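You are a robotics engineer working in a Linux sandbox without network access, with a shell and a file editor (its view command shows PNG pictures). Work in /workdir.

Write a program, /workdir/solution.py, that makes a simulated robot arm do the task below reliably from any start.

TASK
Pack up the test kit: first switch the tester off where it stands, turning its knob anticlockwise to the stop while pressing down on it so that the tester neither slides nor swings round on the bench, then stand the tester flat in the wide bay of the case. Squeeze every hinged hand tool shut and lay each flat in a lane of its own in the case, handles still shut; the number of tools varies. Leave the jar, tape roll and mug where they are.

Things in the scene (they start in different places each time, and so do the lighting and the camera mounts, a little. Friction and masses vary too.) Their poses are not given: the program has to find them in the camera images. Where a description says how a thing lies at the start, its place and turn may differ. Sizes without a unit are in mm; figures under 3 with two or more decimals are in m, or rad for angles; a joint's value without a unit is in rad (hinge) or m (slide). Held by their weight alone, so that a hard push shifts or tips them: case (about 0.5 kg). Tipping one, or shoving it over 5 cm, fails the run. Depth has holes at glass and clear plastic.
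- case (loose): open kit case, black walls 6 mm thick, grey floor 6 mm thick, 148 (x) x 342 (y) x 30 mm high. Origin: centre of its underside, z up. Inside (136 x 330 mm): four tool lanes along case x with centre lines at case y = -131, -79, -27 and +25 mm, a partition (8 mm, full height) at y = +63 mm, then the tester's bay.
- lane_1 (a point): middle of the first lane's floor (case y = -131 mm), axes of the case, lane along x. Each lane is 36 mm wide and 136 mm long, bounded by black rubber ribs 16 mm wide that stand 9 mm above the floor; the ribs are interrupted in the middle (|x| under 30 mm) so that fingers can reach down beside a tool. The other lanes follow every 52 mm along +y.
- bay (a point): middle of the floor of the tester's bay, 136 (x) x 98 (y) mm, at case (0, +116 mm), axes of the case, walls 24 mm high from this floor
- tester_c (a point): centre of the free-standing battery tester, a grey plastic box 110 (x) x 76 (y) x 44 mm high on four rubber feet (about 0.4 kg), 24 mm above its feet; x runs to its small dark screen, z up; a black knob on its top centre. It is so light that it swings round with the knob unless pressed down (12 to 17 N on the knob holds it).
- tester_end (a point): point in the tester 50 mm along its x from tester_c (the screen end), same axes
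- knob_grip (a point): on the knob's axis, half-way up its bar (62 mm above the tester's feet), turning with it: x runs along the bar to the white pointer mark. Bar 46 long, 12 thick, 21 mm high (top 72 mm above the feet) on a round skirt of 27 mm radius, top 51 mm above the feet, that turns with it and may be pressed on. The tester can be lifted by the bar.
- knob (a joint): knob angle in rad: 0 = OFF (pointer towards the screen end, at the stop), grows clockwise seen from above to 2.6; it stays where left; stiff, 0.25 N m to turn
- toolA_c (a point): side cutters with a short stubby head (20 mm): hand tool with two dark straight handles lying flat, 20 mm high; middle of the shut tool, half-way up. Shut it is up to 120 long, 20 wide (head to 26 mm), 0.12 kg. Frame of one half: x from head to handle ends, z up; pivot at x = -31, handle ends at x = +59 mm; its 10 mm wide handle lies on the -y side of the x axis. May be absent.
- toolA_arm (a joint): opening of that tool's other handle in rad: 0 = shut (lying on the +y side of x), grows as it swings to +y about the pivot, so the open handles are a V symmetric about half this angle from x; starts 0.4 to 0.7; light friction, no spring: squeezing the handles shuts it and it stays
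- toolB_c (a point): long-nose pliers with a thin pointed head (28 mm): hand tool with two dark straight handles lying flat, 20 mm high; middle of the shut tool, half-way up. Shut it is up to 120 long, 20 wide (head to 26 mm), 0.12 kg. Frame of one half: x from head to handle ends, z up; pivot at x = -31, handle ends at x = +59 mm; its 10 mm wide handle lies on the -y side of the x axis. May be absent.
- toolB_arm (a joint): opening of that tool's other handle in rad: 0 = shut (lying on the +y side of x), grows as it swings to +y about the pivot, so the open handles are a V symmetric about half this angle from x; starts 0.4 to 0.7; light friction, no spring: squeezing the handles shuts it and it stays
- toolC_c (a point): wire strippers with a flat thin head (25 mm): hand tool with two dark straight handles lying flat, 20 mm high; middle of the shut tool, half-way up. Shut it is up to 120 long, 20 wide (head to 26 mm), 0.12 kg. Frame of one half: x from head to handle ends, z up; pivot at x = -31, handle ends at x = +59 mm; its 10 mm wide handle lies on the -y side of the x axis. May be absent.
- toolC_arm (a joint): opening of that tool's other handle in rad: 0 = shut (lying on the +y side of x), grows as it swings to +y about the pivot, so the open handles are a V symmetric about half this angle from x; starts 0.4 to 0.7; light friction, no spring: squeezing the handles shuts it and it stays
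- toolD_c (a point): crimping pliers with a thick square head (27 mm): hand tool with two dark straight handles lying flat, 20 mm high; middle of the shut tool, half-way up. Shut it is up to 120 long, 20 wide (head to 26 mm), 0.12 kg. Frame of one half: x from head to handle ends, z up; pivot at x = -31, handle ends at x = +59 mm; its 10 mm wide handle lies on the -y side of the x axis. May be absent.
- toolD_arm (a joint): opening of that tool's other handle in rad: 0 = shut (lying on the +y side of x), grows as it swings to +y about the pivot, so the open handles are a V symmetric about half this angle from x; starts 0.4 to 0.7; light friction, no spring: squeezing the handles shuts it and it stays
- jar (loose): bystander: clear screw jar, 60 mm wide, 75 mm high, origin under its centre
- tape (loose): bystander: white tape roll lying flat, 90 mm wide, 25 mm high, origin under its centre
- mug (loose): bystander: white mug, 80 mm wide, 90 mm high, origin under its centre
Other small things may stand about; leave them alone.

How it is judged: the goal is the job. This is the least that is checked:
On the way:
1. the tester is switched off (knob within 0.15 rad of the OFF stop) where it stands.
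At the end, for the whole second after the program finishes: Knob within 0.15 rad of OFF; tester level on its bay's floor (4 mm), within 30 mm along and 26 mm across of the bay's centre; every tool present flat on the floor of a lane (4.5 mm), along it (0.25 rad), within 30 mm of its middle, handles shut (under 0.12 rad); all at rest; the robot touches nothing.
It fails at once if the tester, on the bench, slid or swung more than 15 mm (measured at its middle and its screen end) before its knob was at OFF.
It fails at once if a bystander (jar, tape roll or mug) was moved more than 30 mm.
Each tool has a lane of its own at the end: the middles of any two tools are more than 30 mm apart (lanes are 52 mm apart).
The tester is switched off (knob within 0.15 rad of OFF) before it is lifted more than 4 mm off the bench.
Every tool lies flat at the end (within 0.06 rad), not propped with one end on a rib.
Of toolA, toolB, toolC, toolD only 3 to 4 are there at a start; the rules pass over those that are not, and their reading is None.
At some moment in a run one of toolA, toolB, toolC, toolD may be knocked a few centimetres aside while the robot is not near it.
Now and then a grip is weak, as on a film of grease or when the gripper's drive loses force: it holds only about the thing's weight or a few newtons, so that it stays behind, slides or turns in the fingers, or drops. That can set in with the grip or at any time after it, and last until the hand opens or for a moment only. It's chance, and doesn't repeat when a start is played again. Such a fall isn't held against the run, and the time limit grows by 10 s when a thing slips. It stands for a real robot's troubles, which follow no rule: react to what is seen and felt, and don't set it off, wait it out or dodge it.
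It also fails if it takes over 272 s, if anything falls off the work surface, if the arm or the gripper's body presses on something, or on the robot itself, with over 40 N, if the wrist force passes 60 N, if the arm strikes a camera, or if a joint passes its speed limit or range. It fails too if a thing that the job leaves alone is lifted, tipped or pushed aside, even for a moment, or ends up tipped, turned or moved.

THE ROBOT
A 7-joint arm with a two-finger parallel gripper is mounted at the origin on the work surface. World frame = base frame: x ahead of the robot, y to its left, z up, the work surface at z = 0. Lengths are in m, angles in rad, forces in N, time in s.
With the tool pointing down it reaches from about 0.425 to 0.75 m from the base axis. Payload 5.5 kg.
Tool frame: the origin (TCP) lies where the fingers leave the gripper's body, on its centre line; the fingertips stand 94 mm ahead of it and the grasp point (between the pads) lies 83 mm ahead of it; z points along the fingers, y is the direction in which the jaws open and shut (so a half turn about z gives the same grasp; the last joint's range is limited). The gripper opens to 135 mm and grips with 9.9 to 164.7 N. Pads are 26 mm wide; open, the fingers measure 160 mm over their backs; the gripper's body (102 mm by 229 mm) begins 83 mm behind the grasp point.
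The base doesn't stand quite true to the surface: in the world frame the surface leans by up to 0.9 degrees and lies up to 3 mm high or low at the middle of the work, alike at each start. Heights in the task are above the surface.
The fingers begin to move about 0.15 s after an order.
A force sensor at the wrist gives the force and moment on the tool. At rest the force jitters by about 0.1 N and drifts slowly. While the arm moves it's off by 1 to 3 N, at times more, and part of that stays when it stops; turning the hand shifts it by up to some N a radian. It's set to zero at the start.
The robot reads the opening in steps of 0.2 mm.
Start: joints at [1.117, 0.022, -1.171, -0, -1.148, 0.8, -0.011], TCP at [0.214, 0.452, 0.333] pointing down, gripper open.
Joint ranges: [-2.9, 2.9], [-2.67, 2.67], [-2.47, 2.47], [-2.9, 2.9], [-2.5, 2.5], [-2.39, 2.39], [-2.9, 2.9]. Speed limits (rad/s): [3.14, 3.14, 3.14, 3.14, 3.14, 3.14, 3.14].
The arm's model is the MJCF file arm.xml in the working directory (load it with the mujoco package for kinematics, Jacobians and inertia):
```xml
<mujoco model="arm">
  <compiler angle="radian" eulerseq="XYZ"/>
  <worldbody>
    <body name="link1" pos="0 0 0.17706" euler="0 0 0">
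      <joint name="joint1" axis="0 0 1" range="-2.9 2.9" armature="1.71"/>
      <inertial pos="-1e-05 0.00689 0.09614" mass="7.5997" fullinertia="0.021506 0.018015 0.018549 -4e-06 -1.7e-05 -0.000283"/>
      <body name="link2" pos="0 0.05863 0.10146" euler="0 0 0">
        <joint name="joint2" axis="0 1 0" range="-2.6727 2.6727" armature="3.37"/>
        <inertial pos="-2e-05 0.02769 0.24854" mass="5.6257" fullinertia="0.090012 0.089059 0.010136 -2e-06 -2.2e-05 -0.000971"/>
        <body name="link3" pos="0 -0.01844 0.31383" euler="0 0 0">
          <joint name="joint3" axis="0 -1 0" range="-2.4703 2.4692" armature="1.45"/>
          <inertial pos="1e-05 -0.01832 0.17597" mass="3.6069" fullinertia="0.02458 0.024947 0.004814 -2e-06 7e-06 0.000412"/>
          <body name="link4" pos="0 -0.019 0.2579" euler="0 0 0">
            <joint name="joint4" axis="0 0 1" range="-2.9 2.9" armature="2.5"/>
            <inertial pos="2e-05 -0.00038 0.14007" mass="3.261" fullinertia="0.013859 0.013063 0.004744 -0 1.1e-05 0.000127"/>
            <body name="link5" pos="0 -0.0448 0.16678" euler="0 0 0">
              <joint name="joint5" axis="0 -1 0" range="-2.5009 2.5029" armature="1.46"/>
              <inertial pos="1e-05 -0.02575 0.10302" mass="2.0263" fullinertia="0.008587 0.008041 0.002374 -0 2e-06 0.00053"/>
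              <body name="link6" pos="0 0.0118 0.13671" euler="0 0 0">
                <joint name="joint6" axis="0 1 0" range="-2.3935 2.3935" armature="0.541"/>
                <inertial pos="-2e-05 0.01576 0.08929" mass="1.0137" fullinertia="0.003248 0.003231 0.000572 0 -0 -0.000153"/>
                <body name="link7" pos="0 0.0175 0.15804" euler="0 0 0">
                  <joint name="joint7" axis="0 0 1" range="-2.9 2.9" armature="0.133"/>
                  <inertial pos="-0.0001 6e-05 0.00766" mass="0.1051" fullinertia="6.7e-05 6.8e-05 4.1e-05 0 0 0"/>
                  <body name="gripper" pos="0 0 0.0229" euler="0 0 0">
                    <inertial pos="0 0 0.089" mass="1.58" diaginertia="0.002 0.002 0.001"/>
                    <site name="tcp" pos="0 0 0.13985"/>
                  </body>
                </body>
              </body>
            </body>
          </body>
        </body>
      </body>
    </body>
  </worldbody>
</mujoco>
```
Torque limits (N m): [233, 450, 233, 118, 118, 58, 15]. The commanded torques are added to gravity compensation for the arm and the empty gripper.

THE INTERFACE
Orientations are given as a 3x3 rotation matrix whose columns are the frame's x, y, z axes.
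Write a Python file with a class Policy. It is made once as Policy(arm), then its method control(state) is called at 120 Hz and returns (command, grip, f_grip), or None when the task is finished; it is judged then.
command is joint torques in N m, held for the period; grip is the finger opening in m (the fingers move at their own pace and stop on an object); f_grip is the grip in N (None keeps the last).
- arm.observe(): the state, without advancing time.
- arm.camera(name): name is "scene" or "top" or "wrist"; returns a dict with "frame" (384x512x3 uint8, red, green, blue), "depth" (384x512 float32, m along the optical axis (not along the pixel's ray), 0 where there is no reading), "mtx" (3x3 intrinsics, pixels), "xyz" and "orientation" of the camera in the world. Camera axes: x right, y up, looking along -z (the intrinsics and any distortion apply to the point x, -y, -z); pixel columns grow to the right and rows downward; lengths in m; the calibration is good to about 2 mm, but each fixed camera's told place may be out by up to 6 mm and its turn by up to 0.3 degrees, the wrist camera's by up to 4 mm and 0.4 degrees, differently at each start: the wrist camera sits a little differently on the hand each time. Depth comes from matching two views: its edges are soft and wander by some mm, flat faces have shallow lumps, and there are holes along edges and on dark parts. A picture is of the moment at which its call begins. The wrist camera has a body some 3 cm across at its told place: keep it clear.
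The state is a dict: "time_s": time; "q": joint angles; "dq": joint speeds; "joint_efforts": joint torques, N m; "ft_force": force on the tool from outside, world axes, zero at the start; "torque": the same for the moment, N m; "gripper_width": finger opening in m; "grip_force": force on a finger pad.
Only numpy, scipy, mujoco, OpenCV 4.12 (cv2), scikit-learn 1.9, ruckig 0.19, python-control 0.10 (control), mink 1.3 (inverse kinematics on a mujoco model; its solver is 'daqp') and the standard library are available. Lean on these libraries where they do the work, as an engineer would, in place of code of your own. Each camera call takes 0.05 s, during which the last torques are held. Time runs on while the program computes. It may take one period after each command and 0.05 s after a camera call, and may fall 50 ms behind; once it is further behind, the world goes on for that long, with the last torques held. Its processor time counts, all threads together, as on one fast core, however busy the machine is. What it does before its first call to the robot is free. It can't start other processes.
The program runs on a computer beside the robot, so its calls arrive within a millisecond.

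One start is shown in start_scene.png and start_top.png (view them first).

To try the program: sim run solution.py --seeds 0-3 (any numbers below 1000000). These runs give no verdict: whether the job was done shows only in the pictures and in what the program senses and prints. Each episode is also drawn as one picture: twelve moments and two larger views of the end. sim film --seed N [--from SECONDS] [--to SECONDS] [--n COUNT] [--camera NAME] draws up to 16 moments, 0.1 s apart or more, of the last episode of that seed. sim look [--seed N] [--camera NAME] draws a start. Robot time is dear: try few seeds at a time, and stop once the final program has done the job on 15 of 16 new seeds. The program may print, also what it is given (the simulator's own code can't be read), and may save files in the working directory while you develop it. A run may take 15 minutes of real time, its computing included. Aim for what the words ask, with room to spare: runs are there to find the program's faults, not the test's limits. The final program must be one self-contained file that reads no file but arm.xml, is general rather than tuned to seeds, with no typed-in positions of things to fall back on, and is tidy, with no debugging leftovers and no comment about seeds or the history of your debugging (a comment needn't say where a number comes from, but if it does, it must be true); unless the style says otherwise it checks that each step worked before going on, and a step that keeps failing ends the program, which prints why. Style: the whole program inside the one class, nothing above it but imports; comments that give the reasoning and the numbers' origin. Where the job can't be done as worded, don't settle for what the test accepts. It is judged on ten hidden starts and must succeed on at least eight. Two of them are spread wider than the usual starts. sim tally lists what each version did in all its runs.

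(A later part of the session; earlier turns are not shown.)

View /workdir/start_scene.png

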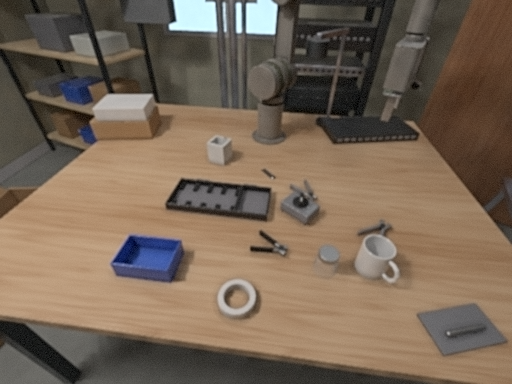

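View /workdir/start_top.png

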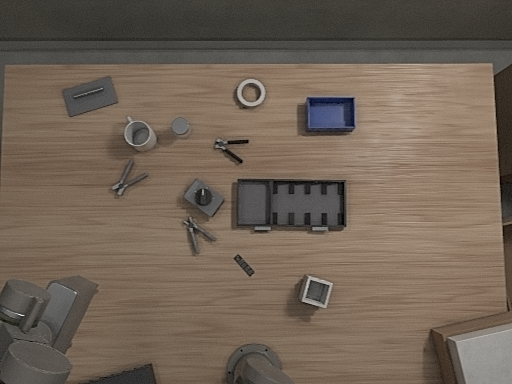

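```bash
cd /workdir; cat > solution.py <<'EOF'
from types import SimpleNamespace

import cv2
import mujoco
import numpy as np
from scipy.optimize import least_squares
from scipy.spatial.transform import Rotation


class Policy:
    """Switches the tester off and packs it and the hand tools into the case.

    The job is a generator that is advanced once per control period. It moves a
    hand pose (x, y, z of the fingertips, yaw, tilt about x, tilt about y) given
    in the bench frame, whose plane z = 0 is the measured work surface.

    Everything is found in the wrist camera's depth, which is far finer than the
    fixed cameras'. Each step is a loop of look, act, look again, so a thing that
    slipped, dropped or was knocked aside is simply found anew where it lies.
    Lengths are in m; sizes of things are those of the task description.
    """

    DT = 1 / 120
    TIP = 0.094             # fingertips ahead of the TCP and of the gripper's body
    FINGER = (0.026, 0.0125)  # pad width; thickness = (160 - 135 mm) / 2
    WRIST_RANGE = 2.75      # joint 7 stops at 2.9 rad

    # Joint friction, fitted to the torques of free moves (joint 4 taken as joint 5).
    COULOMB = np.array([11.6, 32.7, 16.0, 5.6, 5.6, 4.8, 0.93])
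    VISCOUS = np.array([5.1, 13.9, 5.4, 2.4, 2.4, 1.7, 0.5])
    BANDWIDTH = 38.0        # rad/s, a twentieth of the control rate

    CLOSE_Z = 0.13          # close looks and empty travel: 40 mm over the mug
    WIDE_Z = 0.20           # from here the camera takes in the whole case
    AIM = 0.06              # a thing this far along hand x is nearly under the camera

    CELL = 0.002            # height map over the half disc that the arm reaches
    ORIGIN = np.array([0.0, -0.88])
    SHAPE = (460, 880)

    FLOOR = 0.006
    LANES = (-0.131, -0.079, -0.027, 0.025)
    BAY = 0.116
    TESTER_TOP, SKIRT, BAR_TOP = 0.044, 0.051, 0.072
    TOOL_TOP, PIVOT, HANDLE = 0.020, 0.031, 0.090

    PRESS = 20.0            # N on the knob: the 12 to 17 N that hold, and a reserve
    TOUCH = 6.0             # N: twice the force sensor's error while moving
    GRIP = 60.0             # N: 1.5 N m across a pad, six times the knob's torque
    TRIES = 6

    def __init__(self, arm):
        self.arm = arm
        self.model = mujoco.MjModel.from_xml_path("arm.xml")
        self.data = mujoco.MjData(self.model)
        self.jacobian = np.zeros((6, 7))
        self.inertia = np.zeros((7, 7))
        self.friction = 0.9 * self.COULOMB
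        self.state = self.pose = self.q_ref = None
        self.dq_ref = np.zeros(7)
        self.parked = True
        self.width, self.grip = 0.135, self.GRIP

        self.bench = np.zeros(3)         # world z = bench . (x, y, 1)
        self.camera_shift = np.zeros(3)  # correction of the camera's place, hand axes
        self.rng = np.random.default_rng(0)
        self.cells = self.ORIGIN + self.CELL * (np.indices(self.SHAPE).transpose(1, 2, 0) + 0.5)
        self.heights = np.full(self.SHAPE, np.nan)  # the bench as last seen
        self.others = np.zeros(self.SHAPE)          # heights of what is to be left alone
        self.case = self.tester = None
        self.case_templates = [((a,), self.template(self.wall_distance, 0.195, a))
                               for a in np.radians(np.arange(0, 360, 3))]
        self.tool_templates = [((a, o), self.template(self.tool_distance, 0.08, a, o))
                               for a in np.radians(np.arange(0, 360, 8))
                               for o in (0.0, 0.2, 0.4, 0.55, 0.7)]
        self.steps = self.job()

    def control(self, state):
        self.state = state
        try:
            next(self.steps)
        except StopIteration:
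            return None
        except RuntimeError as why:
            self.say(f"giving up: {why}")
            return None
        return self.torque(), self.width, self.grip

    def say(self, text):
        print(f"{self.state['time_s']:6.1f} s  {text}")

    # ------------------------------------------------------------------ the job

    def job(self):
        self.q_ref = np.array(self.state["q"], float)
        self.pose = self.measured_pose()
        yield from self.straighten_up()
        tester_xy, tools = yield from self.take_stock()
        yield from self.calibrate_camera(tester_xy)
        yield from self.switch_off()
        yield from self.stow_tester()
        yield from self.stow_tools(tools)
        yield from self.wait(0.3)
        self.say("the kit is packed")

    def take_stock(self):
        """Measures the bench and finds the case, the tester and the tools."""
        spots = yield from self.survey()
        plane = np.linalg.lstsq(np.c_[spots[:, :2], np.ones(len(spots))], spots[:, 2], rcond=None)[0]
        yield from self.set_bench(plane)

        heights = np.nan_to_num(self.heights)
        walls = ((heights > 0.021) & (heights < 0.035)).astype(np.float32)
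        score, self.case = self.candidates(walls, self.case_templates, 1)[0]
        if score < 0.3:
            raise RuntimeError("the case is not to be seen")
        # The tester's top is the only broad face at about 44 mm.
        face = cv2.blur(((heights > 0.039) & (heights < 0.056)).astype(np.float32), (41, 41))
        if face.max() < 0.4:
            raise RuntimeError("the tester is not to be seen")
        tester_xy = self.cells[face > 0.8 * face.max()].mean(axis=0)

        # All tools start open and flat, which tells them from any other bar or rim.
        tools = [t for t in self.find_tools(self.heights)
                 if t.opening > 0.3 and abs(t.top - self.TOOL_TOP) < 0.005]
        heights[self.inside(self.case, 0.092, 0.181)] = 0
        for tool in tools:
            heights[self.tool_cells(tool)] = 0
        count, labels = cv2.connectedComponents((heights > 0.007).astype(np.uint8))
        tester_label = np.bincount(labels[face > 0.8 * face.max()], minlength=2)[1:].argmax() + 1
        near_tester = np.linalg.norm(self.cells - tester_xy, axis=-1) < 0.09
        heights[(labels == tester_label) & near_tester] = 0
        tall = np.unique(labels[heights > 0.023])
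        self.others = self.dilate(np.where(np.isin(labels, tall[tall > 0]), heights, 0), 0.004)
        self.say(f"found the case, the tester and {len(tools)} tools")
        return tester_xy, tools

    def calibrate_camera(self, xy):
        """Two looks at the knob, a half turn apart, err equally and oppositely."""
        seen = []
        for side in (1, -1):
            yaw = self.free_yaw(xy) + side * np.pi / 2 * np.sign(self.pose[3] - self.free_yaw(self.pose))
            yaw = yaw if not seen else seen[0][0] - np.pi * np.sign(seen[0][0] - self.free_yaw(xy))
            points = yield from self.look(xy, yaw, self.CLOSE_Z)
            tester = self.fit_tester(points, xy)
            if tester is None:
                raise RuntimeError("cannot make out the tester's knob")
            seen.append((yaw, tester.knob[:2]))
            xy = tester.knob[:2]
        (_, first), (yaw, second) = seen
        self.camera_shift[:2] = self.hand_axes(yaw)[:2, :2].T @ (first - second) / 2
        tester.knob[:2] = (first + second) / 2
        self.tester = tester
        self.say(f"camera corrected by {np.round(1e3 * self.camera_shift[:2], 1)} mm")

    # ------------------------------------------------------------------ tester

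    def look_at_tester(self, xy, yaw):
        """Finds the tester near xy, or failing that anywhere, and centres the look on it."""
        for attempt in range(4):
            points = yield from self.look(xy, yaw, self.CLOSE_Z)
            tester = self.fit_tester(points, xy)
            if tester is not None and np.linalg.norm(tester.knob[:2] - xy) < 0.03:
                self.tester = tester
                return tester
            if tester is not None:
                xy = tester.knob[:2]
            else:
                if attempt == 0:
                    yield from self.look(xy, yaw, self.WIDE_Z)
                else:
                    yield from self.survey()
                tall = (np.nan_to_num(self.heights) > 0.038) & (self.others == 0) & self.in_reach()
                tall = cv2.blur(tall.astype(np.float32), (31, 31))
                xy = self.cells[np.unravel_index(tall.argmax(), self.SHAPE)]
            yaw = self.nearest_yaw(xy, yaw)
        raise RuntimeError("the tester is lost or has fallen over")

    def switch_off(self):
        start = self.tester
        for _ in range(self.TRIES):
            yield from self.turn_knob(self.tester)
            tester = yield from self.look_at_tester(self.tester.knob[:2], self.pose[3])
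            swing = self.wrap(tester.yaw - start.yaw, np.pi)
            slide = np.linalg.norm(tester.knob[:2] - start.knob[:2])
            self.say(f"knob from {start.angle:.2f} to {tester.angle:.2f} rad; "
                     f"tester slid {1e3 * slide:.1f} mm and swung {swing:.3f} rad")
            if tester.angle < 0.06:  # well inside the 0.15 rad allowed
                return
        raise RuntimeError("the knob will not turn to OFF")

    def turn_knob(self, tester):
        """Presses on the skirt, grips the bar and turns it anticlockwise to the stop."""
        xy = tester.knob[:2]
        sweep = tester.angle + 0.06  # a little past the seen stop: 3 mm at the tester's end
        centred = self.free_yaw(xy) - sweep / 2
        yaw = centred + self.wrap(tester.bar - centred, np.pi)
        self.width = 0.024  # 6 mm each side of the bar, tips still over the skirt
        yield from self.move([*xy, self.CLOSE_Z - 0.03, yaw, 0, 0])
        yield from self.move([*xy, self.BAR_TOP + 0.008, yaw, 0, 0])
        yield from self.fingers(self.width)
        zero = yield from self.wrench_at_rest()
        touched = yield from self.creep(self.BAR_TOP + 0.008 - self.SKIRT - 0.008, 0.025, zero)
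        if not touched:
            touched = yield from self.creep(0.016, 0.006, zero)
            error = self.pose[2] - self.SKIRT
            if touched:
                # The skirt's height is known, so the touch also calibrates the bench's.
                self.bench[2] += error
                self.pose[2] -= error
                self.say(f"bench height corrected by {1e3 * error:.1f} mm")
                yield from self.fingers(0.0)
                yield from self.press_and_turn(sweep, zero)
                # Let go while still pressing, so that the tester is held to the last.
                yield from self.fingers(0.024)
        yield from self.rise(self.CLOSE_Z - 0.03)

    def press_and_turn(self, sweep, zero):
        start, held = self.pose[3], self.state["gripper_width"]
        if abs(held - 0.012) > 0.003:
            return self.say("the fingers did not shut on the bar")
        self.parked = False
        rate, moments = 0.0, []
        for _ in range(int(12 / self.DT)):
            wrench = self.wrench() - zero
            lack = self.PRESS - wrench[2]
            if abs(lack) > 1.5:  # inside this band joint friction holds the arm still
                self.pose[2] -= np.clip(2e-4 * lack, -0.004, 0.004) * self.DT
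            left = start + sweep - self.pose[3]
            # Turn only while the press is enough to hold the tester; slowly near the stop.
            wanted = np.clip(3 * (left - 0.1), 0.15, 0.8) if wrench[2] > 17 else 0.0
            rate += np.clip(wanted - rate, -6 * self.DT, 2 * self.DT)
            self.pose[3] += rate * self.DT
            moments.append(-wrench[5])
            if self.state["gripper_width"] > held + 0.003:
                return self.say("the bar is prising the fingers open")
            # The knob turns with 0.25 N m; the stop shows as clearly more.
            if left <= 0 or (left < 0.3 and np.mean(moments[-4:]) > 0.36):
                return None
            yield
        return self.say("could not keep up the press on the knob")

    def stow_tester(self):
        yield from self.look_at_case()
        for _ in range(self.TRIES):
            xy = self.tester.knob[:2]
            tester = yield from self.look_at_tester(xy, self.nearest_yaw(xy, self.tester.bar))
            if self.tester_is_stowed(tester):
                return self.say("the tester stands in its bay")
            yield from self.carry_tester(tester)
            self.tester.knob[:2] = self.pose[:2]
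            self.tester.bar = self.pose[3]
            yield from self.rise(self.CLOSE_Z)
            yield from self.look_at_case()
        raise RuntimeError("the tester will not go into its bay")

    def tester_is_stowed(self, tester):
        x, y = self.to_local(tester.knob, self.case)
        # 13 and 11 mm are all the room it has, so anything more means it is on a wall.
        return (abs(x) < 0.016 and abs(y - self.BAY) < 0.014 and tester.angle < 0.1
                and np.linalg.norm(tester.tilt) < 0.04
                and abs(tester.knob[2] - self.FLOOR - self.SKIRT) < 0.003)

    def carry_tester(self, tester):
        yaw = self.nearest_yaw(tester.knob, tester.bar)
        grasp = np.array([*tester.knob, yaw, *tester.tilt])
        gap = 0.002  # between fingertips and skirt
        if not (yield from self.grasp(grasp, gap, 0.028, 0.030, (0.009, 0.015))):
            return
        hang = self.SKIRT + gap
        own = self.inside((*tester.knob[:2], tester.yaw), 0.07, 0.053) & (self.others == 0)
        self.heights[own] = self.case_heights()[own]
        bay = self.from_local((0, self.BAY), self.case)
        skew = self.wrap(tester.yaw - tester.bar, np.pi)
        goal = np.array([*bay, self.nearest_yaw(bay, self.case[2] - skew)])
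        load = SimpleNamespace(name="tester", hang=hang, radius=0.068, half_length=0.055,
                               half_width=0.036, top=self.TESTER_TOP - hang, slack=0.004,
                               shift=0.02, release=0.026, depth=0.026)
        yield from self.deliver(load, goal)

    # ------------------------------------------------------------------ tools

    def stow_tools(self, loose):
        """Works off stray tools in the case first, then those on the bench."""
        surveyed = False
        for _ in range(4 + 2 * self.TRIES):
            packed, stray = self.sort_tools(self.find_tools(self.heights, self.case[:2], 0.27))
            loose = stray + [t for t in loose if not self.near_case(t.pose)]
            if not loose and len(packed) < 4 and not surveyed:
                # There may be a fourth, or a dropped one: search the whole bench.
                yield from self.survey()
                loose = [t for t in self.find_tools(self.heights) if not self.near_case(t.pose)]
                surveyed = True
            if not loose:
                if len(packed) < 3:
                    raise RuntimeError(f"only {len(packed)} tools are to be found")
                return self.say(f"{len(packed)} tools lie shut in their lanes")

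            # Take one that the fingers have room for; that may free its neighbours.
            loose.sort(key=lambda t: (self.plan_tool_grasp(t).cost > 1, t not in stray))
            tool = yield from self.look_at_tool(loose.pop(0))
            if tool is None:
                surveyed = False
                continue
            lanes = [y for y in self.LANES if y not in packed]
            if not lanes:
                raise RuntimeError("no lane is free")
            delivered = yield from self.carry_tool(tool, lanes)
            yield from self.rise(self.CLOSE_Z)
            if not delivered:
                xy = self.pose[:2].copy()
                yield from self.look(xy, self.pose[3], self.WIDE_Z)
                found = self.find_tools(self.heights, xy, 0.2)
                loose = found + [t for t in loose
                                 if all(np.linalg.norm(t.pose[:2] - f.pose[:2]) > 0.03 for f in found)]
                surveyed = False
            if delivered or self.near_case(self.pose, 0.15):
                yield from self.look_at_case()
        raise RuntimeError("the tools will not stay in their lanes")

    def sort_tools(self, tools):
        """Returns the lanes that hold a well laid tool, and other tools in or at the case."""
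        packed, stray = [], []
        for tool in tools:
            if not self.near_case(tool.pose):
                continue
            x, y = self.to_local(tool.pose, self.case)
            lane = min(self.LANES, key=lambda centre: abs(centre - y))
            # A tool with one end on a rib stands up to 9 mm higher.
            good = (abs(x) < 0.022 and abs(y - lane) < 0.011 and tool.opening < 0.1
                    and abs(self.wrap(tool.pose[2] - self.case[2], np.pi)) < 0.18
                    and abs(tool.highest - self.FLOOR - self.TOOL_TOP) < 0.003)
            if good and lane not in packed:
                packed.append(lane)
            else:
                stray.append(tool)
                self.say(f"a tool lies badly at case ({x:.3f}, {y:.3f}): open {tool.opening:.2f} rad, "
                         f"{1e3 * tool.highest:.0f} mm high")
        return packed, stray

    def look_at_tool(self, tool):
        """Looks again just before the grasp, as the tool may have been knocked aside."""
        for _ in range(3):
            xy = tool.pose[:2]
            yield from self.look(xy, self.tool_yaw(tool), self.CLOSE_Z)
            found = self.find_tools(self.heights, xy, 0.12)
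            found = [t for t in found if not self.near_case(t.pose) or self.sort_tools([t])[1]]
            if not found:
                break
            tool = min(found, key=lambda t: np.linalg.norm(t.pose[:2] - xy))
            if np.linalg.norm(tool.pose[:2] - xy) < 0.025:
                return tool
            self.say("the tool has moved")
        return self.say("the tool is not where it was")

    def tool_yaw(self, tool):
        """Handles towards the camera if the wrist allows: they show best how it is held."""
        free = self.free_yaw(tool.pose)
        turn = self.wrap(tool.pose[2] - free, 2 * np.pi)
        return free + (turn if abs(turn) < self.WRIST_RANGE - 0.2 else self.wrap(turn, np.pi))

    def plan_tool_grasp(self, tool):
        """Chooses the place along the handles, the opening and the depth of the fingers."""
        window = self.window(tool.pose, 0.14)
        heights = self.despeckle(self.heights[window])
        x, y = self.to_local(self.cells[window], tool.pose)
        beside = self.tool_distance(x, y, tool.opening) > 0.004
        half_pad, half = self.FINGER[0] / 2, tool.opening / 2
        plans = []
        # The gap in the ribs leaves the 26 mm pads 17 mm either way of the middle.
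        for along in (0.0, -0.005, 0.005, -0.010, 0.010):
            span = (self.PIVOT + along + half_pad) * np.tan(half) + 0.010 / np.cos(half)
            top = tool.top + tool.slope * along
            # The body is 102 by 229 mm; keep it 10 mm over a mug.
            body = heights[(abs(x - along) < 0.06) & (abs(y) < 0.125)].max() + 0.010 - self.TIP
            for room in (0.009, 0.006, 0.004):
                under = (beside & (abs(x - along) < half_pad + 0.003) & (abs(y) > span)
                         & (abs(y) < span + room + self.FINGER[1] + 0.003))
                depth = min(0.016, top - body, top - heights[under].max() - 0.002)
                # Less than 8 mm of pad on the handles is a poor hold.
                cost = (20 * abs(along) + 40 * (0.009 - room) + 60 * (0.016 - depth)
                        + (depth < 0.008))
                plans.append(SimpleNamespace(cost=cost, along=along, top=top, width=2 * (span + room),
                                             depth=max(depth, 0.008)))
        return min(plans, key=lambda plan: plan.cost)

    def carry_tool(self, tool, lanes):
        plan = self.plan_tool_grasp(tool)
        heading = tool.pose[2]
        pitch = np.arctan(tool.slope) if abs(tool.slope) > 0.1 else 0.0
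        grasp = np.array([*self.from_local((plan.along, 0), tool.pose), plan.top, self.tool_yaw(tool),
                          pitch * np.sin(heading), -pitch * np.cos(heading)])
        # Shut handles are 20 mm wide; at the 0.12 rad allowed they would be 25 mm at the pads.
        if not (yield from self.grasp(grasp, -plan.depth, 0.007, plan.width, (0.016, 0.0225))):
            return False
        own = self.tool_cells(tool) & (self.others == 0)
        self.heights[own] = self.support()[own]

        # Fill the lanes from the far end, skipping any that something lies across.
        rise = self.despeckle(self.heights - self.support())
        lanes = sorted(lanes, key=lambda y: (rise[self.inside(
            (*self.from_local((0, y), self.case), self.case[2]), 0.06, 0.02)] > 0.01).sum() > 25)
        xy = self.from_local((0, lanes[0]), self.case)
        # Tools are 110 to 118 mm long: with the seen end at 57 mm either end clears the wall.
        load = SimpleNamespace(name="tool", hang=self.TOOL_TOP - plan.depth, radius=0.065,
                               half_length=0.057, half_width=0.008, top=plan.depth - 0.002,
                               slack=0.007, shift=0.016, release=0.032, depth=0.026)
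        return (yield from self.deliver(load, np.array([*xy, self.nearest_yaw(xy, self.case[2])])))

    # ------------------------------------------------------------------ pick and place

    def grasp(self, pose, above, clear, opening, expected):
        """Grips with the tips `above` the given pose, coming slowly from `clear` over it."""
        up = np.r_[-self.hand_axes(*pose[3:])[:, 2], 0, 0, 0]
        self.width = opening
        over = pose + clear * up
        yield from self.move([*over[:2], max(over[2] + 0.02, self.CLOSE_Z - 0.02), *over[3:]])
        yield from self.fingers(opening)
        yield from self.move(over)
        zero = yield from self.wrench_at_rest()
        if (yield from self.creep(clear - above, 0.03, zero)):
            self.say("the fingers met something on the way down")
        else:
            yield from self.fingers(0.0)
            width, force = self.state["gripper_width"], self.state["grip_force"]
            if expected[0] < width < expected[1] and force > self.GRIP / 2:
                return True
            self.say(f"poor grip: {1e3 * width:.1f} mm, {force:.0f} N")
            yield from self.fingers(opening)
        yield from self.move(over)
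        return False

    def deliver(self, load, goal):
        """Carries the gripped load to goal (x, y, yaw) on the case's floor; True if laid there.

        A load that has shifted in the fingers or does not go in is set down on the
        bench, to be gripped afresh.
        """
        held = self.state["gripper_width"]

        def dropped():
            return self.state["gripper_width"] < held - 0.005

        bulge, z = self.plan_route(load, goal)
        if np.linalg.norm(self.pose[4:]) > 0:
            yield from self.move(self.pose + [0, 0, 0.03, 0, 0, 0], stop=dropped)
            z = max(z, self.pose[2])
        yield from self.rise(z, stop=dropped)
        shift = None if dropped() else (yield from self.check_hold(load))
        if shift is not None:
            yield from self.move([*goal[:2], z, goal[2], 0, 0], bulge=bulge, stop=dropped)
            shift = None if dropped() else (yield from self.check_hold(load))
        if shift is not None:
            xy = self.from_local((-shift, 0), goal)
            rest = self.FLOOR + load.hang
            yield from self.move([*xy, rest + load.depth + 0.004, goal[2], 0, 0], stop=dropped)
            yield from self.lower_to(rest)
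            if not dropped() and self.pose[2] < rest + 0.004:
                yield from self.let_go(load)
                return True
            if not dropped():
                self.say(f"the {load.name} stopped {1e3 * (self.pose[2] - rest):.0f} mm short of the floor")
                yield from self.rise(z, stop=dropped)

        if not dropped():
            spot = self.free_spot(load)
            bulge, z = self.plan_route(load, spot)
            yield from self.rise(z, stop=dropped)
            yield from self.move([*spot[:2], self.pose[2], spot[2], 0, 0], bulge=bulge, stop=dropped)
        if dropped():
            self.say(f"the {load.name} slipped out of the fingers")
        else:
            self.say(f"setting the {load.name} down to grip it again")
            # The lightest grip lets a load that hangs askew swing flat as it lands.
            self.grip = 10.0
            yield from self.lower_to(load.hang)
            yield from self.let_go(load)
        return False

    def lower_to(self, rest):
        """Lowers the load until it bears on something, slowly where that is expected."""
        zero = yield from self.wrench_at_rest()
        if not (yield from self.creep(self.pose[2] - rest - 0.004, 0.03, zero)):
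            yield from self.creep(0.008, 0.008, zero)

    def let_go(self, load):
        self.grip = self.GRIP
        yield from self.fingers(load.release)
        yield from self.move(self.pose + [0, 0, 0.03, 0, 0, 0])

    def check_hold(self, load):
        """Returns how far the load's middle lies along hand x, or None if it is badly held."""
        yield from self.settle()
        points, _ = self.camera_points()
        x, y, height = points[..., 0], points[..., 1], -points[..., 2]
        # The end that sticks out towards the camera, from just beyond the pads.
        seen = (x > 0.02) & (x < 0.1) & (abs(y) < load.half_width) & (abs(height - load.top) < 0.014)
        if seen.sum() > 60:
            end = np.percentile(x[seen], 99)
            sag = np.percentile(height[seen & (x > end - 0.02)], 75) - load.top
            shift = end - load.half_length
            self.say(f"hold {1e3 * shift:.1f} {1e3 * sag:.1f}")
            if abs(shift) < load.shift and abs(sag) < load.slack:
                return shift
        return self.say(f"the {load.name} has shifted in the fingers")

    def plan_route(self, load, goal):
        """Returns the (bulge, fingertip height) of the way on which a fall would do least harm."""
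        heights = self.dilate(self.despeckle(self.heights), load.radius + 0.008)
        others = self.dilate(self.others, load.radius + 0.03) > 0
        routes = []
        for bulge in np.arange(-0.18, 0.181, 0.03):
            path = np.array([self.along(self.pose, [*goal[:2], 0, 0, 0, 0], u, bulge)[:2]
                             for u in np.linspace(0, 1, 40)])
            radii = np.linalg.norm(path, axis=1)
            if abs(bulge) > 0.01 and (radii.min() < min(0.38, radii[0]) or radii.max() > max(0.74, radii[0])):
                continue
            under = self.index(path)
            top = max(heights[under].max(), 0.03)
            cost = top + heights[under].mean() + 0.3 * others[under].mean() + 0.1 * abs(bulge)
            routes.append((cost, bulge, top + 0.016 + load.hang))
        return min(routes)[1:]

    def free_spot(self, load):
        """The nearest (x, y, yaw) on the bench with room for the load and the fingers."""
        taken = np.isnan(self.heights) | (self.despeckle(self.heights) > 0.005)
        taken = cv2.medianBlur(taken.astype(np.uint8), 5)
        room = self.CELL * cv2.distanceTransform(1 - taken, cv2.DIST_L2, 5)
        radius = np.linalg.norm(self.cells, axis=-1)
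        cost = (np.linalg.norm(self.cells - self.pose[:2], axis=-1)
                + 20 * np.maximum(load.radius + 0.015 - room, 0) + 10 * (abs(radius - 0.57) > 0.15))
        xy = self.cells[np.unravel_index(cost.argmin(), self.SHAPE)]
        return np.array([*xy, self.nearest_yaw(xy, self.pose[3])])

    # ------------------------------------------------------------------ looking

    def survey(self):
        """Maps the ring that the arm reaches; returns a point of the bench from each view."""
        # Held sideways the camera covers 0.6 m of radius and 0.3 m of arc at a time.
        bearings = np.linspace(1.1, -1.1, 8) * (1 if self.pose[1] > 0 else -1)
        side = 1 if self.pose[3] > self.free_yaw(self.pose) else -1
        maps, spots = [], []
        self.width = 0.135
        for bearing in bearings:
            xy = 0.58 * np.array([np.cos(bearing), np.sin(bearing)])
            yield from self.move([*xy, self.WIDE_Z, self.free_yaw(xy) + side * np.pi / 2, 0, 0])
            yield from self.settle()
            points, plane = self.bench_points()
            maps.append(self.height_map(points))
            # The same spot of every picture, so that the camera's errors are the same in all.
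            spot = self.from_local((self.AIM, 0), (*xy, self.pose[3]))
            spots.append([*spot, plane @ [*spot, 1]])
        # Soft edges fill a view's shadows with false heights: the lowest reading is right.
        self.update_heights(np.fmin.reduce(maps))
        return np.array(spots)

    def look(self, xy, yaw, z):
        """Takes a picture from above xy, updates the height map and returns the points."""
        yield from self.move([*self.from_local((-self.AIM, 0), (*xy, yaw)), z, yaw, 0, 0])
        yield from self.settle()
        points, _ = self.bench_points()
        self.update_heights(self.height_map(points))
        return points

    def look_at_case(self):
        """Measures the case afresh, as it is loose, by the tops of its walls."""
        yaw = self.nearest_yaw(self.case, self.case[2])
        points = yield from self.look(self.case[:2], yaw, self.WIDE_Z)
        tops = points[(points[:, 2] > 0.0265) & (points[:, 2] < 0.034), :2][::2]
        pose = self.case
        for gate in (0.02, 0.008, 0.002):
            near = tops[self.wall_distance(*self.to_local(tops, pose)) < gate]
            if len(near) < 300:
                raise RuntimeError("cannot make out the case's walls")
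            # 3 mm more than the distance to a wall's face is that to its middle.
            pose = least_squares(lambda p: self.wall_distance(*self.to_local(near, p)) + 0.003,
                                 pose, loss="soft_l1", f_scale=0.003, x_scale=[1, 1, 8], max_nfev=20).x
        self.case = pose

    def camera_points(self):
        """The wrist picture as points in the hand frame (origin at the tips), NaN at holes."""
        picture = self.arm.camera("wrist")
        depth = np.where(picture["depth"] > 0, picture["depth"], np.nan)
        (fx, _, cx), (_, fy, cy), _ = picture["mtx"]
        row, column = np.indices(depth.shape)
        rays = np.stack([(column - cx) / fx, (cy - row) / fy, -np.ones(depth.shape)], axis=-1)
        tip, axes = self.forward(self.state["q"])
        points = (rays * depth[..., None]) @ (axes.T @ picture["orientation"]).T
        return points + axes.T @ (picture["xyz"] - tip) + self.camera_shift, (tip, axes)

    def bench_points(self):
        """Returns the seen points with z = height over the bench in that view, and its plane."""
        points, (tip, axes) = self.camera_points()
        # Drop the hand itself, with the soft edge around it.
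        hand = cv2.dilate((points[..., 2] < 0.005).astype(np.uint8), np.ones((13, 13), np.uint8))
        points = points[(hand == 0) & np.isfinite(points[..., 2])]
        lean = self.bench_axes()
        points = (points @ axes.T + tip - [0, 0, self.bench[2]]) @ lean
        plane = self.fit_plane(points[abs(points[:, 2]) < 0.025])
        if plane is None:
            raise RuntimeError("the wrist camera does not see the bench")
        points[:, 2] -= points[:, :2] @ plane[:2] + plane[2]
        return points, plane

    def fit_plane(self, points):
        """The plane z = p . (x, y, 1) that holds the most points (RANSAC), or None."""
        if len(points) < 500:
            return None
        points = points[self.rng.integers(len(points), size=4000)]
        terms, z = np.c_[points[:, :2], np.ones(len(points))], points[:, 2]
        triples = self.rng.integers(len(points), size=(80, 3))
        planes = (np.linalg.pinv(terms[triples]) @ z[triples, None])[..., 0]
        plane = planes[(abs(planes @ terms.T - z) < 0.0015).sum(axis=1).argmax()]
        for _ in range(3):
            on = abs(terms @ plane - z) < 0.002  # depth noise is 0.8 mm at this range
            plane = np.linalg.lstsq(terms[on], z[on], rcond=None)[0]
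        return plane

    def fit_tester(self, points, xy):
        """Finds the tester's top face and the bar on it, also when it stands aslant.

        knob is the centre of the skirt's top; yaw and bar are headings, good to a half turn.
        """
        points = points[(np.linalg.norm(points[:, :2] - xy, axis=1) < 0.11) & (points[:, 2] > 0.035)]
        points = points[self.others[self.index(points)] == 0]
        plane = self.fit_plane(points)
        if plane is None:
            return None
        lean = self.bench_axes(plane)
        local = (points - [0, 0, plane[2]]) @ lean
        bar = local[abs(local[:, 2] - (self.BAR_TOP - self.TESTER_TOP)) < 0.003, :2]
        if len(bar) < 150:
            return None
        bar = bar[np.linalg.norm(bar - np.median(bar, axis=0), axis=1) < 0.032]
        centre, heading, length, width = self.fit_rectangle(bar)
        face = local[(abs(local[:, 2]) < 0.002) & (np.linalg.norm(local[:, :2] - centre, axis=1) < 0.07), :2]
        _, yaw, body_length, body_width = self.fit_rectangle(face)
        if max(abs(length - 0.046), abs(width - 0.012), abs(body_length - 0.110), abs(body_width - 0.076)) > 0.01:
            return None
        knob = lean @ [*centre, self.SKIRT - self.TESTER_TOP] + [0, 0, plane[2]]
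        tilt = Rotation.from_matrix(lean).as_rotvec()[:2]
        # The knob's range is under a half turn, so the bar's line alone gives its angle.
        angle = 1.3 + self.wrap(yaw - heading - 1.3, np.pi)
        return SimpleNamespace(knob=knob, yaw=yaw, bar=heading, angle=angle,
                               tilt=tilt if np.linalg.norm(tilt) > 0.03 else np.zeros(2))

    @staticmethod
    def fit_rectangle(points):
        """Centre, heading, length and width of the least rectangle round all but stray points."""
        if len(points) < 50:
            return np.zeros(2), 0.0, 0.0, 0.0

        def bounds(angle):
            axes = np.array([[np.cos(angle), -np.sin(angle)], [np.sin(angle), np.cos(angle)]])
            low, high = np.percentile(points @ axes, [1, 99], axis=0)
            return axes @ (low + high) / 2, high - low

        # The area is least at the true heading; a parabola smooths the pixel steps there.
        rough = min(np.radians(np.arange(0, 90, 2)), key=lambda a: bounds(a)[1].prod())
        steps = np.linspace(-0.05, 0.05, 21)
        a, b, _ = np.polyfit(steps, [bounds(rough + s)[1].prod() for s in steps], 2)
        angle = rough + np.clip(-b / (2 * a), -0.05, 0.05)
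        centre, size = bounds(angle)
        return centre, angle + (size[1] > size[0]) * np.pi / 2, size.max(), size.min()

    def find_tools(self, heights, xy=None, radius=None):
        """Finds the tools, open or shut, in what stands above the known things."""
        wanted = self.in_reach()
        if xy is not None:
            wanted &= np.linalg.norm(self.cells - xy, axis=-1) < radius + 0.07
        rise = heights - self.support()
        # A soft step at half a tool's height, where a soft edge crosses the true one.
        mask = np.where(wanted, np.clip((rise - 0.007) / 0.006, 0, 1), np.nan).astype(np.float32)
        fits = [self.fit_tool(mask, heights, guess)
                for score, guess in self.candidates(np.nan_to_num(mask), self.tool_templates, 14)
                if score > 0.35]
        tools = []
        for tool in sorted((t for t in fits if t is not None), key=lambda t: -t.score):
            if tool.score > 0.62 and all(np.linalg.norm(tool.pose[:2] - t.pose[:2]) > 0.03 for t in tools):
                tools.append(tool)
        return [t for t in tools if xy is None or np.linalg.norm(t.pose[:2] - xy) < radius]

    def fit_tool(self, mask, heights, guess):
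        """Refines (x, y, heading, opening); the pose is the middle, x along the V's bisector."""
        window = self.window(guess, 0.09)
        cells, mask, heights = self.cells[window], mask[window], heights[window]

        def distance(params, where):
            return self.tool_distance(*self.to_local(where, params), params[3])

        def misfit(params):
            return 0.5 - 0.5 * np.tanh(distance(params, cells[used]) / 0.002) - mask[used]

        params = np.array(guess)
        for margin in (0.01, 0.005):
            # Heads differ from tool to tool, so only what lies behind the pivot counts.
            behind = self.to_local(cells, params)[0] > -self.PIVOT
            used = behind & np.isfinite(mask) & (distance(params, cells) < margin)
            if used.sum() < 200:
                return None
            params = least_squares(misfit, params, x_scale=[1, 1, 20, 20], max_nfev=15).x
        gap, x = distance(params, cells), self.to_local(cells, params)[0]
        core, halo = gap < -0.001, (gap > 0.003) & (gap < 0.008) & (x > -self.PIVOT + 0.015)
        grips = (gap < -0.002) & (x > -0.005) & (x < 0.052) & (mask > 0.9)
        if grips.sum() < 30:
            return None
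        slope, top = np.polyfit(x[grips], heights[grips], 1)
        return SimpleNamespace(pose=params[:3], opening=max(params[3], 0.0), top=top, slope=slope,
                               highest=np.nanpercentile(heights[core], 93),
                               score=np.nan_to_num(mask[core]).mean() - np.nan_to_num(mask[halo]).mean())

    def template(self, distance, half_size, angle, *shape):
        """A kernel on double cells: mean inside the shape less mean in a band round it."""
        n = int(half_size / (2 * self.CELL))
        cells = 2 * self.CELL * (np.indices((2 * n + 1, 2 * n + 1)).transpose(1, 2, 0) - n)
        gap = distance(*self.to_local(cells, (0, 0, angle)), *shape)
        inner, band = np.clip(0.5 - gap / 0.004, 0, 1), (gap > 0.005) & (gap < 0.012)
        return (inner / inner.sum() - band / band.sum()).astype(np.float32)

    def candidates(self, mask, templates, count):
        """The best matches of the templates, as (score, [x, y, *template's parameters])."""
        small = cv2.resize(mask, None, fx=0.5, fy=0.5, interpolation=cv2.INTER_AREA)
        column, row, width, height = cv2.boundingRect((small > 0).astype(np.uint8))
        if width == 0:
            return [(0.0, None)]
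        small = small[row:row + height, column:column + width]
        scores = np.array([cv2.filter2D(small, -1, kernel, borderType=cv2.BORDER_CONSTANT)
                           for _, kernel in templates])
        best, found = scores.max(axis=0), []
        for _ in range(count):
            i, j = np.unravel_index(best.argmax(), best.shape)
            xy = self.ORIGIN + 2 * self.CELL * np.array([row + i + 0.5, column + j + 0.5])
            found.append((best[i, j], np.array([*xy, *templates[scores[:, i, j].argmax()][0]])))
            cv2.circle(best, (int(j), int(i)), 8, -1.0, -1)  # 32 mm: nearer is the same thing
        return found

    # ------------------------------------------------------------------ shapes and maps

    @staticmethod
    def box_distance(x, y, half_x, half_y):
        """Signed distance to a box's outline (square-cornered), negative inside."""
        return np.maximum(abs(x) - half_x, abs(y) - half_y)

    def wall_distance(self, x, y):
        """Signed distance to the case's walls and partition, in its frame."""
        return np.minimum(abs(self.box_distance(x, y, 0.071, 0.168)),
                          np.maximum(abs(y - 0.063), abs(x) - 0.071)) - 0.003

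    def tool_distance(self, x, y, opening):
        """Signed distance to two 10 mm handles and the stub of a head that all tools have."""
        x, y = x + self.PIVOT, abs(y)
        cos, sin = np.cos(opening / 2), np.sin(opening / 2)
        # A shut pair has no inner edges; the term in the opening fades them out.
        inner = 0.005 * np.exp(-(opening / 0.05) ** 2)
        handle = self.box_distance(x * cos + y * sin - self.HANDLE / 2, y * cos - x * sin - 0.005 + inner,
                                   self.HANDLE / 2, 0.005 + inner)
        return np.minimum(handle, self.box_distance(x + 0.003, y, 0.013, 0.009))

    def case_heights(self):
        heights = np.zeros(self.SHAPE)
        window = self.window(self.case, 0.2)
        x, y = self.to_local(self.cells[window], self.case)
        ribs = (abs(x) > 0.030) & (y < 0.063) & (abs(self.wrap(y - self.LANES[0], 0.052)) > 0.018)
        inner = np.where(self.wall_distance(x, y) < 0, 0.030, self.FLOOR + 0.009 * ribs)
        heights[window] = inner * (self.box_distance(x, y, 0.074, 0.171) < 0)
        return heights

    def support(self):
        """Heights of all known things but the tools, widened for soft edges."""
        heights = self.case_heights()
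        if self.tester is not None:
            pose, z = (*self.tester.knob[:2], self.tester.yaw), self.tester.knob[2] - self.SKIRT
            heights[self.inside(pose, 0.057, 0.040)] = z + self.TESTER_TOP
            heights[self.inside(pose, 0.027, 0.027)] = z + self.SKIRT
            heights[self.inside(pose, 0.025, 0.012)] = z + self.BAR_TOP
        return np.maximum(self.dilate(heights, 0.002), self.others)

    def height_map(self, points):
        points = points[self.box_distance(*(points[:, :2] - self.cells[self.SHAPE[0] // 2, self.SHAPE[1] // 2]).T,
                                          *(np.array(self.SHAPE) - 2) * self.CELL / 2) < 0]
        flat = np.ravel_multi_index(self.index(points), self.SHAPE)
        total, count = (np.bincount(flat, weights, np.prod(self.SHAPE)).reshape(self.SHAPE).astype(float)
                        for weights in (points[:, 2], None))
        # An empty cell among seen ones takes its neighbours' mean.
        total_near, count_near = (cv2.boxFilter(m, -1, (3, 3), normalize=False) for m in (total, count))
        filled = np.where(count_near > 3.5, total_near / np.maximum(count_near, 1), np.nan)
        return np.where(count > 0, total / np.maximum(count, 1), filled)

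    def update_heights(self, fresh):
        self.heights = np.where(np.isnan(fresh), self.heights, fresh)

    @staticmethod
    def despeckle(heights):
        return cv2.medianBlur(np.nan_to_num(heights).astype(np.float32), 3)

    def dilate(self, heights, radius):
        size = 2 * int(round(radius / self.CELL)) + 1
        return cv2.dilate(heights.astype(np.float32), cv2.getStructuringElement(cv2.MORPH_ELLIPSE, (size, size)))

    def index(self, points):
        cell = ((np.asarray(points)[..., :2] - self.ORIGIN) / self.CELL).astype(int)
        return tuple(np.clip(cell, 0, np.array(self.SHAPE) - 1).T)

    def window(self, xy, half_size):
        n = int(half_size / self.CELL)
        return tuple(slice(max(i - n, 0), i + n + 1) for i in self.index(xy))

    def inside(self, pose, half_x, half_y):
        mask, window = np.zeros(self.SHAPE, bool), self.window(pose, half_x + half_y)
        mask[window] = self.box_distance(*self.to_local(self.cells[window], pose), half_x, half_y) < 0
        return mask

    def tool_cells(self, tool):
        """The cells of a tool, with its longest head and its soft edges."""
        head = (*self.from_local((-self.PIVOT - 0.012, 0), tool.pose), tool.pose[2])
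        handles = self.tool_distance(*self.to_local(self.cells, tool.pose), tool.opening) < 0.008
        return handles | self.inside(head, 0.024, 0.027)

    def in_reach(self):
        """Where parts of a thing can be whose middle the arm reaches."""
        return abs(np.linalg.norm(self.cells, axis=-1) - 0.58) < 0.28

    def near_case(self, xy, margin=0.01):
        return self.box_distance(*self.to_local(xy, self.case), 0.074, 0.171) < margin

    @staticmethod
    def to_local(points, pose):
        points = np.asarray(points)
        x, y, cos, sin = points[..., 0] - pose[0], points[..., 1] - pose[1], np.cos(pose[2]), np.sin(pose[2])
        return x * cos + y * sin, y * cos - x * sin

    @staticmethod
    def from_local(point, pose):
        cos, sin = np.cos(pose[2]), np.sin(pose[2])
        return np.array([pose[0] + point[0] * cos - point[1] * sin, pose[1] + point[0] * sin + point[1] * cos])

    @staticmethod
    def wrap(value, period):
        return (value + period / 2) % period - period / 2

    # ------------------------------------------------------------------ moving

    @staticmethod
    def free_yaw(xy):
        """The hand's yaw over xy with joint 7 in the middle of its range."""
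        return np.arctan2(xy[1], xy[0]) + np.pi

    def nearest_yaw(self, xy, heading):
        """Of the yaws along the line `heading`, the one that turns joint 7 least."""
        free, now = self.free_yaw(xy), self.pose[3] - self.free_yaw(self.pose)
        turns = self.wrap(heading - free, np.pi) + np.pi * np.array([-1, 0, 1])
        turns = turns[abs(turns) < self.WRIST_RANGE - 0.2]  # a look stands up to 0.15 rad aside
        return free + turns[abs(turns - now).argmin()]

    @staticmethod
    def along(start, goal, u, bulge=0.0):
        """Blends two poses on an arc about the base, pushed outwards half-way by `bulge`."""
        pose = start + u * (np.asarray(goal) - start)
        radius = (1 - u) * np.hypot(*start[:2]) + u * np.hypot(*goal[:2]) + bulge * np.sin(np.pi * u)
        bearing = (1 - u) * np.arctan2(start[1], start[0]) + u * np.arctan2(goal[1], goal[0])
        pose[:2] = radius * np.cos(bearing), radius * np.sin(bearing)
        return pose

    def move(self, goal, bulge=0.0, stop=None):
        """A minimum-jerk move; if stop() turns true it brakes along its path."""
        start, goal = self.pose.copy(), np.array(goal, float)
        if not 0.3 < np.hypot(*goal[:2]) < 0.82:
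            raise RuntimeError("the place is out of the arm's reach")
        path = np.array([self.along(start, goal, u, bulge) for u in np.linspace(0, 1, 9)])
        length = np.linalg.norm(np.diff(path[:, :3], axis=0), axis=1).sum()
        turn = abs(goal[3] - self.free_yaw(goal) - start[3] + self.free_yaw(start))
        turn = max(turn, 3 * np.linalg.norm(goal[4:] - start[4:]))
        # The profile peaks at 1.9 d/T and 5.8 d/T^2: 0.55 m/s, 1.5 m/s^2, 2.1 rad/s, 6 rad/s^2.
        duration = max(length / 0.29, np.sqrt(length / 0.26), turn / 0.9, np.sqrt(turn), 0.15)
        yield  # the state in hand is old if a picture has just been worked on
        self.parked = False
        time, pace = 0.0, 1.0
        while time < 1 and pace > 0:
            if pace < 1 or (stop is not None and stop()):
                pace -= self.DT / 0.2
            time = min(time + max(pace, 0) * self.DT / duration, 1.0)
            self.pose = self.along(start, goal, time ** 3 * (10 - 15 * time + 6 * time ** 2), bulge)
            yield
        yield from self.settle()

    def rise(self, z, stop=None):
        yield from self.move([*self.pose[:2], max(z, self.pose[2]), self.pose[3], 0, 0], stop=stop)

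    def creep(self, distance, speed, zero):
        """Advances along the fingers; stops and returns True on touching something."""
        ahead = self.hand_axes(*self.pose[3:])[:, 2]
        self.parked = False
        done, rate = 0.0, 0.0
        while done < distance:
            if np.linalg.norm((self.wrench() - zero)[:3]) > self.TOUCH:
                self.pose[:3] += ahead * ((self.measured_pose() - self.pose)[:3] @ ahead)
                self.q_ref, self.dq_ref = self.inverse(self.q_ref), np.zeros(7)
                yield
                return True
            rate = min(speed, rate + 0.3 * self.DT, 0.004 + np.sqrt(0.6 * (distance - done)))
            done += rate * self.DT
            self.pose[:3] += ahead * rate * self.DT
            yield
        return False

    def settle(self):
        """Lets the arm stop, then drops the torques: friction holds it while we compute."""
        for _ in range(36):
            if self.parked or (abs(self.state["dq"]).max() < 0.006
                               and abs(self.q_ref - self.state["q"])[:6].max() < 4e-4):
                break
            yield
        self.parked = True
        yield

    def wait(self, seconds):
        for _ in range(int(seconds / self.DT)):
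            yield

    def fingers(self, width):
        """Orders an opening and waits until the fingers are there or have stopped."""
        self.width = width
        widths = []
        while len(widths) < 3 / self.DT:
            widths.append(self.state["gripper_width"])
            # They start 0.15 s after the order, so stillness before 0.3 s means nothing.
            stopped = len(widths) > 0.3 / self.DT and np.ptp(widths[-15:]) < 3e-4
            if stopped or abs(widths[-1] - width) < 0.001 < width:
                break
            yield

    def wrench(self):
        return np.r_[self.state["ft_force"], self.state["torque"]]

    def wrench_at_rest(self):
        """The sensor's zero shifts with every move, so it is taken before each touch."""
        samples = []
        for _ in range(12):
            yield
            samples.append(self.wrench())
        return np.mean(samples, axis=0)

    def straighten_up(self):
        """Takes the joints smoothly from the start to the posture that inverse() keeps."""
        goal, start = self.pose.copy(), self.q_ref.copy()
        self.parked = False
        for u in np.linspace(0, 1, 60):
            self.elbow_offset = (start[5] - self.posture(goal)) * (1 + np.cos(np.pi * u)) / 2
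            yield

    def set_bench(self, plane):
        """Leans the bench frame over to the measured plane, gradually, as the hand goes with it."""
        yield
        self.parked = False
        for u in np.linspace(0, 1, 40):
            self.bench = plane * (1 - np.cos(np.pi * u)) / 2
            yield
        yield from self.settle()

    # ------------------------------------------------------------------ the arm

    def bench_axes(self, plane=None):
        """The least rotation that takes z to a plane's normal, by default the bench's."""
        slope = (self.bench if plane is None else plane)[:2]
        steep = max(np.hypot(*slope), 1e-9)
        return Rotation.from_rotvec(np.arctan(steep) / steep * np.array([slope[1], -slope[0], 0])).as_matrix()

    @staticmethod
    def hand_axes(yaw, tilt_x=0.0, tilt_y=0.0):
        cos, sin = np.cos(yaw), np.sin(yaw)
        down = np.array([[cos, sin, 0], [sin, -cos, 0], [0, 0, -1]])
        return Rotation.from_rotvec([tilt_x, tilt_y, 0]).as_matrix() @ down

    def forward(self, q):
        """World place of the fingertips and axes of the hand; also sets their Jacobian."""
        self.data.qpos[:] = q
        mujoco.mj_kinematics(self.model, self.data)
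        mujoco.mj_comPos(self.model, self.data)
        axes = self.data.site_xmat[0].reshape(3, 3).copy()
        tip = self.data.site_xpos[0] + self.TIP * axes[:, 2]
        mujoco.mj_jac(self.model, self.data, self.jacobian[:3], self.jacobian[3:], tip, self.model.nbody - 1)
        return tip, axes

    def measured_pose(self):
        tip, axes = self.forward(self.state["q"])
        tip = (tip - [0, 0, self.bench[2]]) @ self.bench_axes()
        free = self.free_yaw(tip)
        return np.array([*tip, free + self.wrap(np.arctan2(axes[1, 0], axes[0, 0]) - free, 2 * np.pi), 0, 0])

    @staticmethod
    def posture(pose):
        """Joint 6 by reach: it keeps the elbow from folding up near and stretching out far."""
        return 0.6 + 2.0 * (np.hypot(*pose[:2]) - 0.35)

    def inverse(self, q):
        """Newton steps to the ordered pose with joint 6 given, so that no joint drifts."""
        lean = self.bench_axes()
        goal = lean @ self.pose[:3] + [0, 0, self.bench[2]]
        goal_axes = lean @ self.hand_axes(*self.pose[3:])
        q, free = q.copy(), [0, 1, 2, 3, 4, 6]
        q[5] = self.posture(self.pose) + self.elbow_offset
        for _ in range(2):
            tip, axes = self.forward(q)
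            error = np.r_[goal - tip, Rotation.from_matrix(goal_axes @ axes.T).as_rotvec()]
            q[free] += np.linalg.solve(self.jacobian[:, free], error)
        return q

    def torque(self):
        """Computed torque with friction fed forward; the friction is large, so it is learnt."""
        if self.parked:
            self.dq_ref = np.zeros(7)
            return np.zeros(7)
        q, dq = np.asarray(self.state["q"]), np.asarray(self.state["dq"])
        q_next = self.inverse(self.q_ref)
        speed = (q_next - self.q_ref) / self.DT
        push = np.clip((speed - self.dq_ref) / self.DT, -12, 12)
        error = self.q_ref - q
        lag = (speed + self.dq_ref) / 2 - dq
        self.q_ref, self.dq_ref = q_next, speed

        self.forward(q)
        mujoco.mj_makeM(self.model, self.data)
        mujoco.mj_fullM(self.model, self.data, self.inertia)
        feedback = self.inertia @ (self.BANDWIDTH ** 2 * error + 1.7 * self.BANDWIDTH * lag)
        # At rest the friction term acts on the error, which frees a joint stuck short of its goal.
        direction = np.tanh((speed + 15 * error) / 0.004)
        self.friction += 2.0 * self.DT * feedback * np.sign(speed) * (abs(speed) > 0.03)
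        self.friction = np.clip(self.friction, 0.5 * self.COULOMB, 1.6 * self.COULOMB)
        return self.inertia @ push + feedback + 0.92 * self.friction * direction + self.VISCOUS * speed
EOF
cat > dev/local.py <<'EOF'
# offline check of the motion layer on a friction model of the arm
import sys; sys.path.insert(0,'.')
import numpy as np, mujoco, time
from solution import Policy
np.set_printoptions(precision=2,suppress=True,linewidth=150)
for scale in (0.75,1,1.3):
    m=mujoco.MjModel.from_xml_path('arm.xml'); m.opt.gravity[:]=0; m.opt.timestep=1/1200
    m.dof_frictionloss[:]=Policy.COULOMB*scale; m.dof_damping[:]=Policy.VISCOUS; m.opt.noslip_iterations=5
    d=mujoco.MjData(m); d.qpos[:]=[1.117,0.022,-1.171,0,-1.148,0.8,-0.011]
    P=Policy(None); E=[];V=[];Q=[]
    def job(s=P):
        s.q_ref=np.array(s.state['q']); s.pose=s.measured_pose(); yield from s.straighten_up()
        yield from s.set_bench(np.array([.01,-.01,0]))
        for x,y,z,t in [(.58,0,.2,1.5),(.32,0,.2,0),(.36,0,.0,0),(.81,0,.2,0),(.77,0,0,2.5),(.77,0,.13,-2.5),(.5,-.4,.05,0),(.3,.5,.05,1),(.3,.5,.02,1)]:
            yield from s.move([x,y,z,s.free_yaw((x,y))+t,0,0])
            if scale==1: print(round(d.time,2),1e3*(s.measured_pose()-s.pose)[:4],d.qpos)
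        yield from s.creep(.02,.008,np.zeros(6))
    P.steps=job(); t0=time.time()
    while True:
        st=dict(time_s=d.time,q=d.qpos+np.random.randn(7)*2e-5,dq=d.qvel+np.random.randn(7)*1e-3,ft_force=np.zeros(3),torque=np.zeros(3))
        if P.pose is not None: P.state=st; E.append((P.measured_pose()-P.pose)[:3])
        r=P.control(st)
        if r is None: break
        d.qfrc_applied[:]=r[0]; mujoco.mj_step(m,d,10); V.append(abs(d.qvel))
    print(scale,'err',1e3*abs(np.array(E)).max(0),'last',1e3*abs(np.array(E[-300:])).max(0),'v',np.max(V,0),P.friction/P.COULOMB,(time.time()-t0)/len(V))
EOF
python dev/local.py
```

```text
0.75 err [1923.46 1548.79 1486.57] last [ 661.28  923.73 1186.44] v [11402.24  5877.9   5583.12  3190.47  2597.69 17996.38  1794.83] [1.6 1.6 0.5 1.6 1.6 1.6 1.6] 0.0005310925273491466
3.31 [-0.11 -0.1  -0.06 -0.11] [ 0.    0.13 -1.21 -0.01 -0.73  1.06 -1.5 ]
4.99 [ 0.05  0.08  0.03 -0.06] [ 0.01 -0.48 -1.62 -0.01 -1.45  0.54  0.  ]
5.9 [-0.01 -0.04  0.01  0.05] [-0.   -0.49 -2.13 -0.01 -0.88  0.62 -0.  ]
0.04 [-1050.11   621.03  -694.34   396.75] [-13.88   8.96 -14.09 -11.69 -12.93   5.54  -8.59]
3.14 [ -696.79  -210.67   687.46 -5669.6 ] [-20.37   6.07  -6.65  -9.35  -5.53   4.3   -7.7 ]
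9.01 [-713.82 -217.83  557.59 -875.77] [-20.45   6.07  -6.64  -9.36  -5.53   4.31  -7.57]
12.11 [ -444.58   183.5    636.24 -2644.57] [-20.46   6.06  -6.66  -9.35  -5.54   4.3   -7.63]
16.03 [ -238.86  -715.63   635.34 -5298.  ] [-20.43   6.06  -6.66  -9.35  -5.54   4.29  -7.66]
16.69 [ -234.94  -713.72   665.37 -5279.11] [-20.42   6.06  -6.66  -9.34  -5.55   4.29  -7.66]
1 err [1621.54 1229.8  1368.43] last [ 931.04 1111.65  643.54] v [10446.65  1605.52  3060.85  4966.85  5909.72  6525.74  1540.52] [0.5 0.5 1.6 0.5 0.5 0.5 1.6] 0.0003673072961660532
1.3 err [1808.4  1482.74 1380.31] last [1331.88 1482.74 1380.31] v [80077.01 15137.04 27718.86 24353.15 22785.73 29755.1   9877.21] [0.5 0.5 0.5 1.6 0.5 1.6 0.5] 0.0003446114405922017
WARNING: Nan, Inf or huge value in QACC at DOF 0. The simulation is unstable. Time = 7.6292.

WARNING: Nan, Inf or huge value in QACC at DOF 0. The simulation is unstable. Time = 7.8125.

WARNING: Nan, Inf or huge value in QACC at DOF 1. The simulation is unstable. Time = 8.0758.
```

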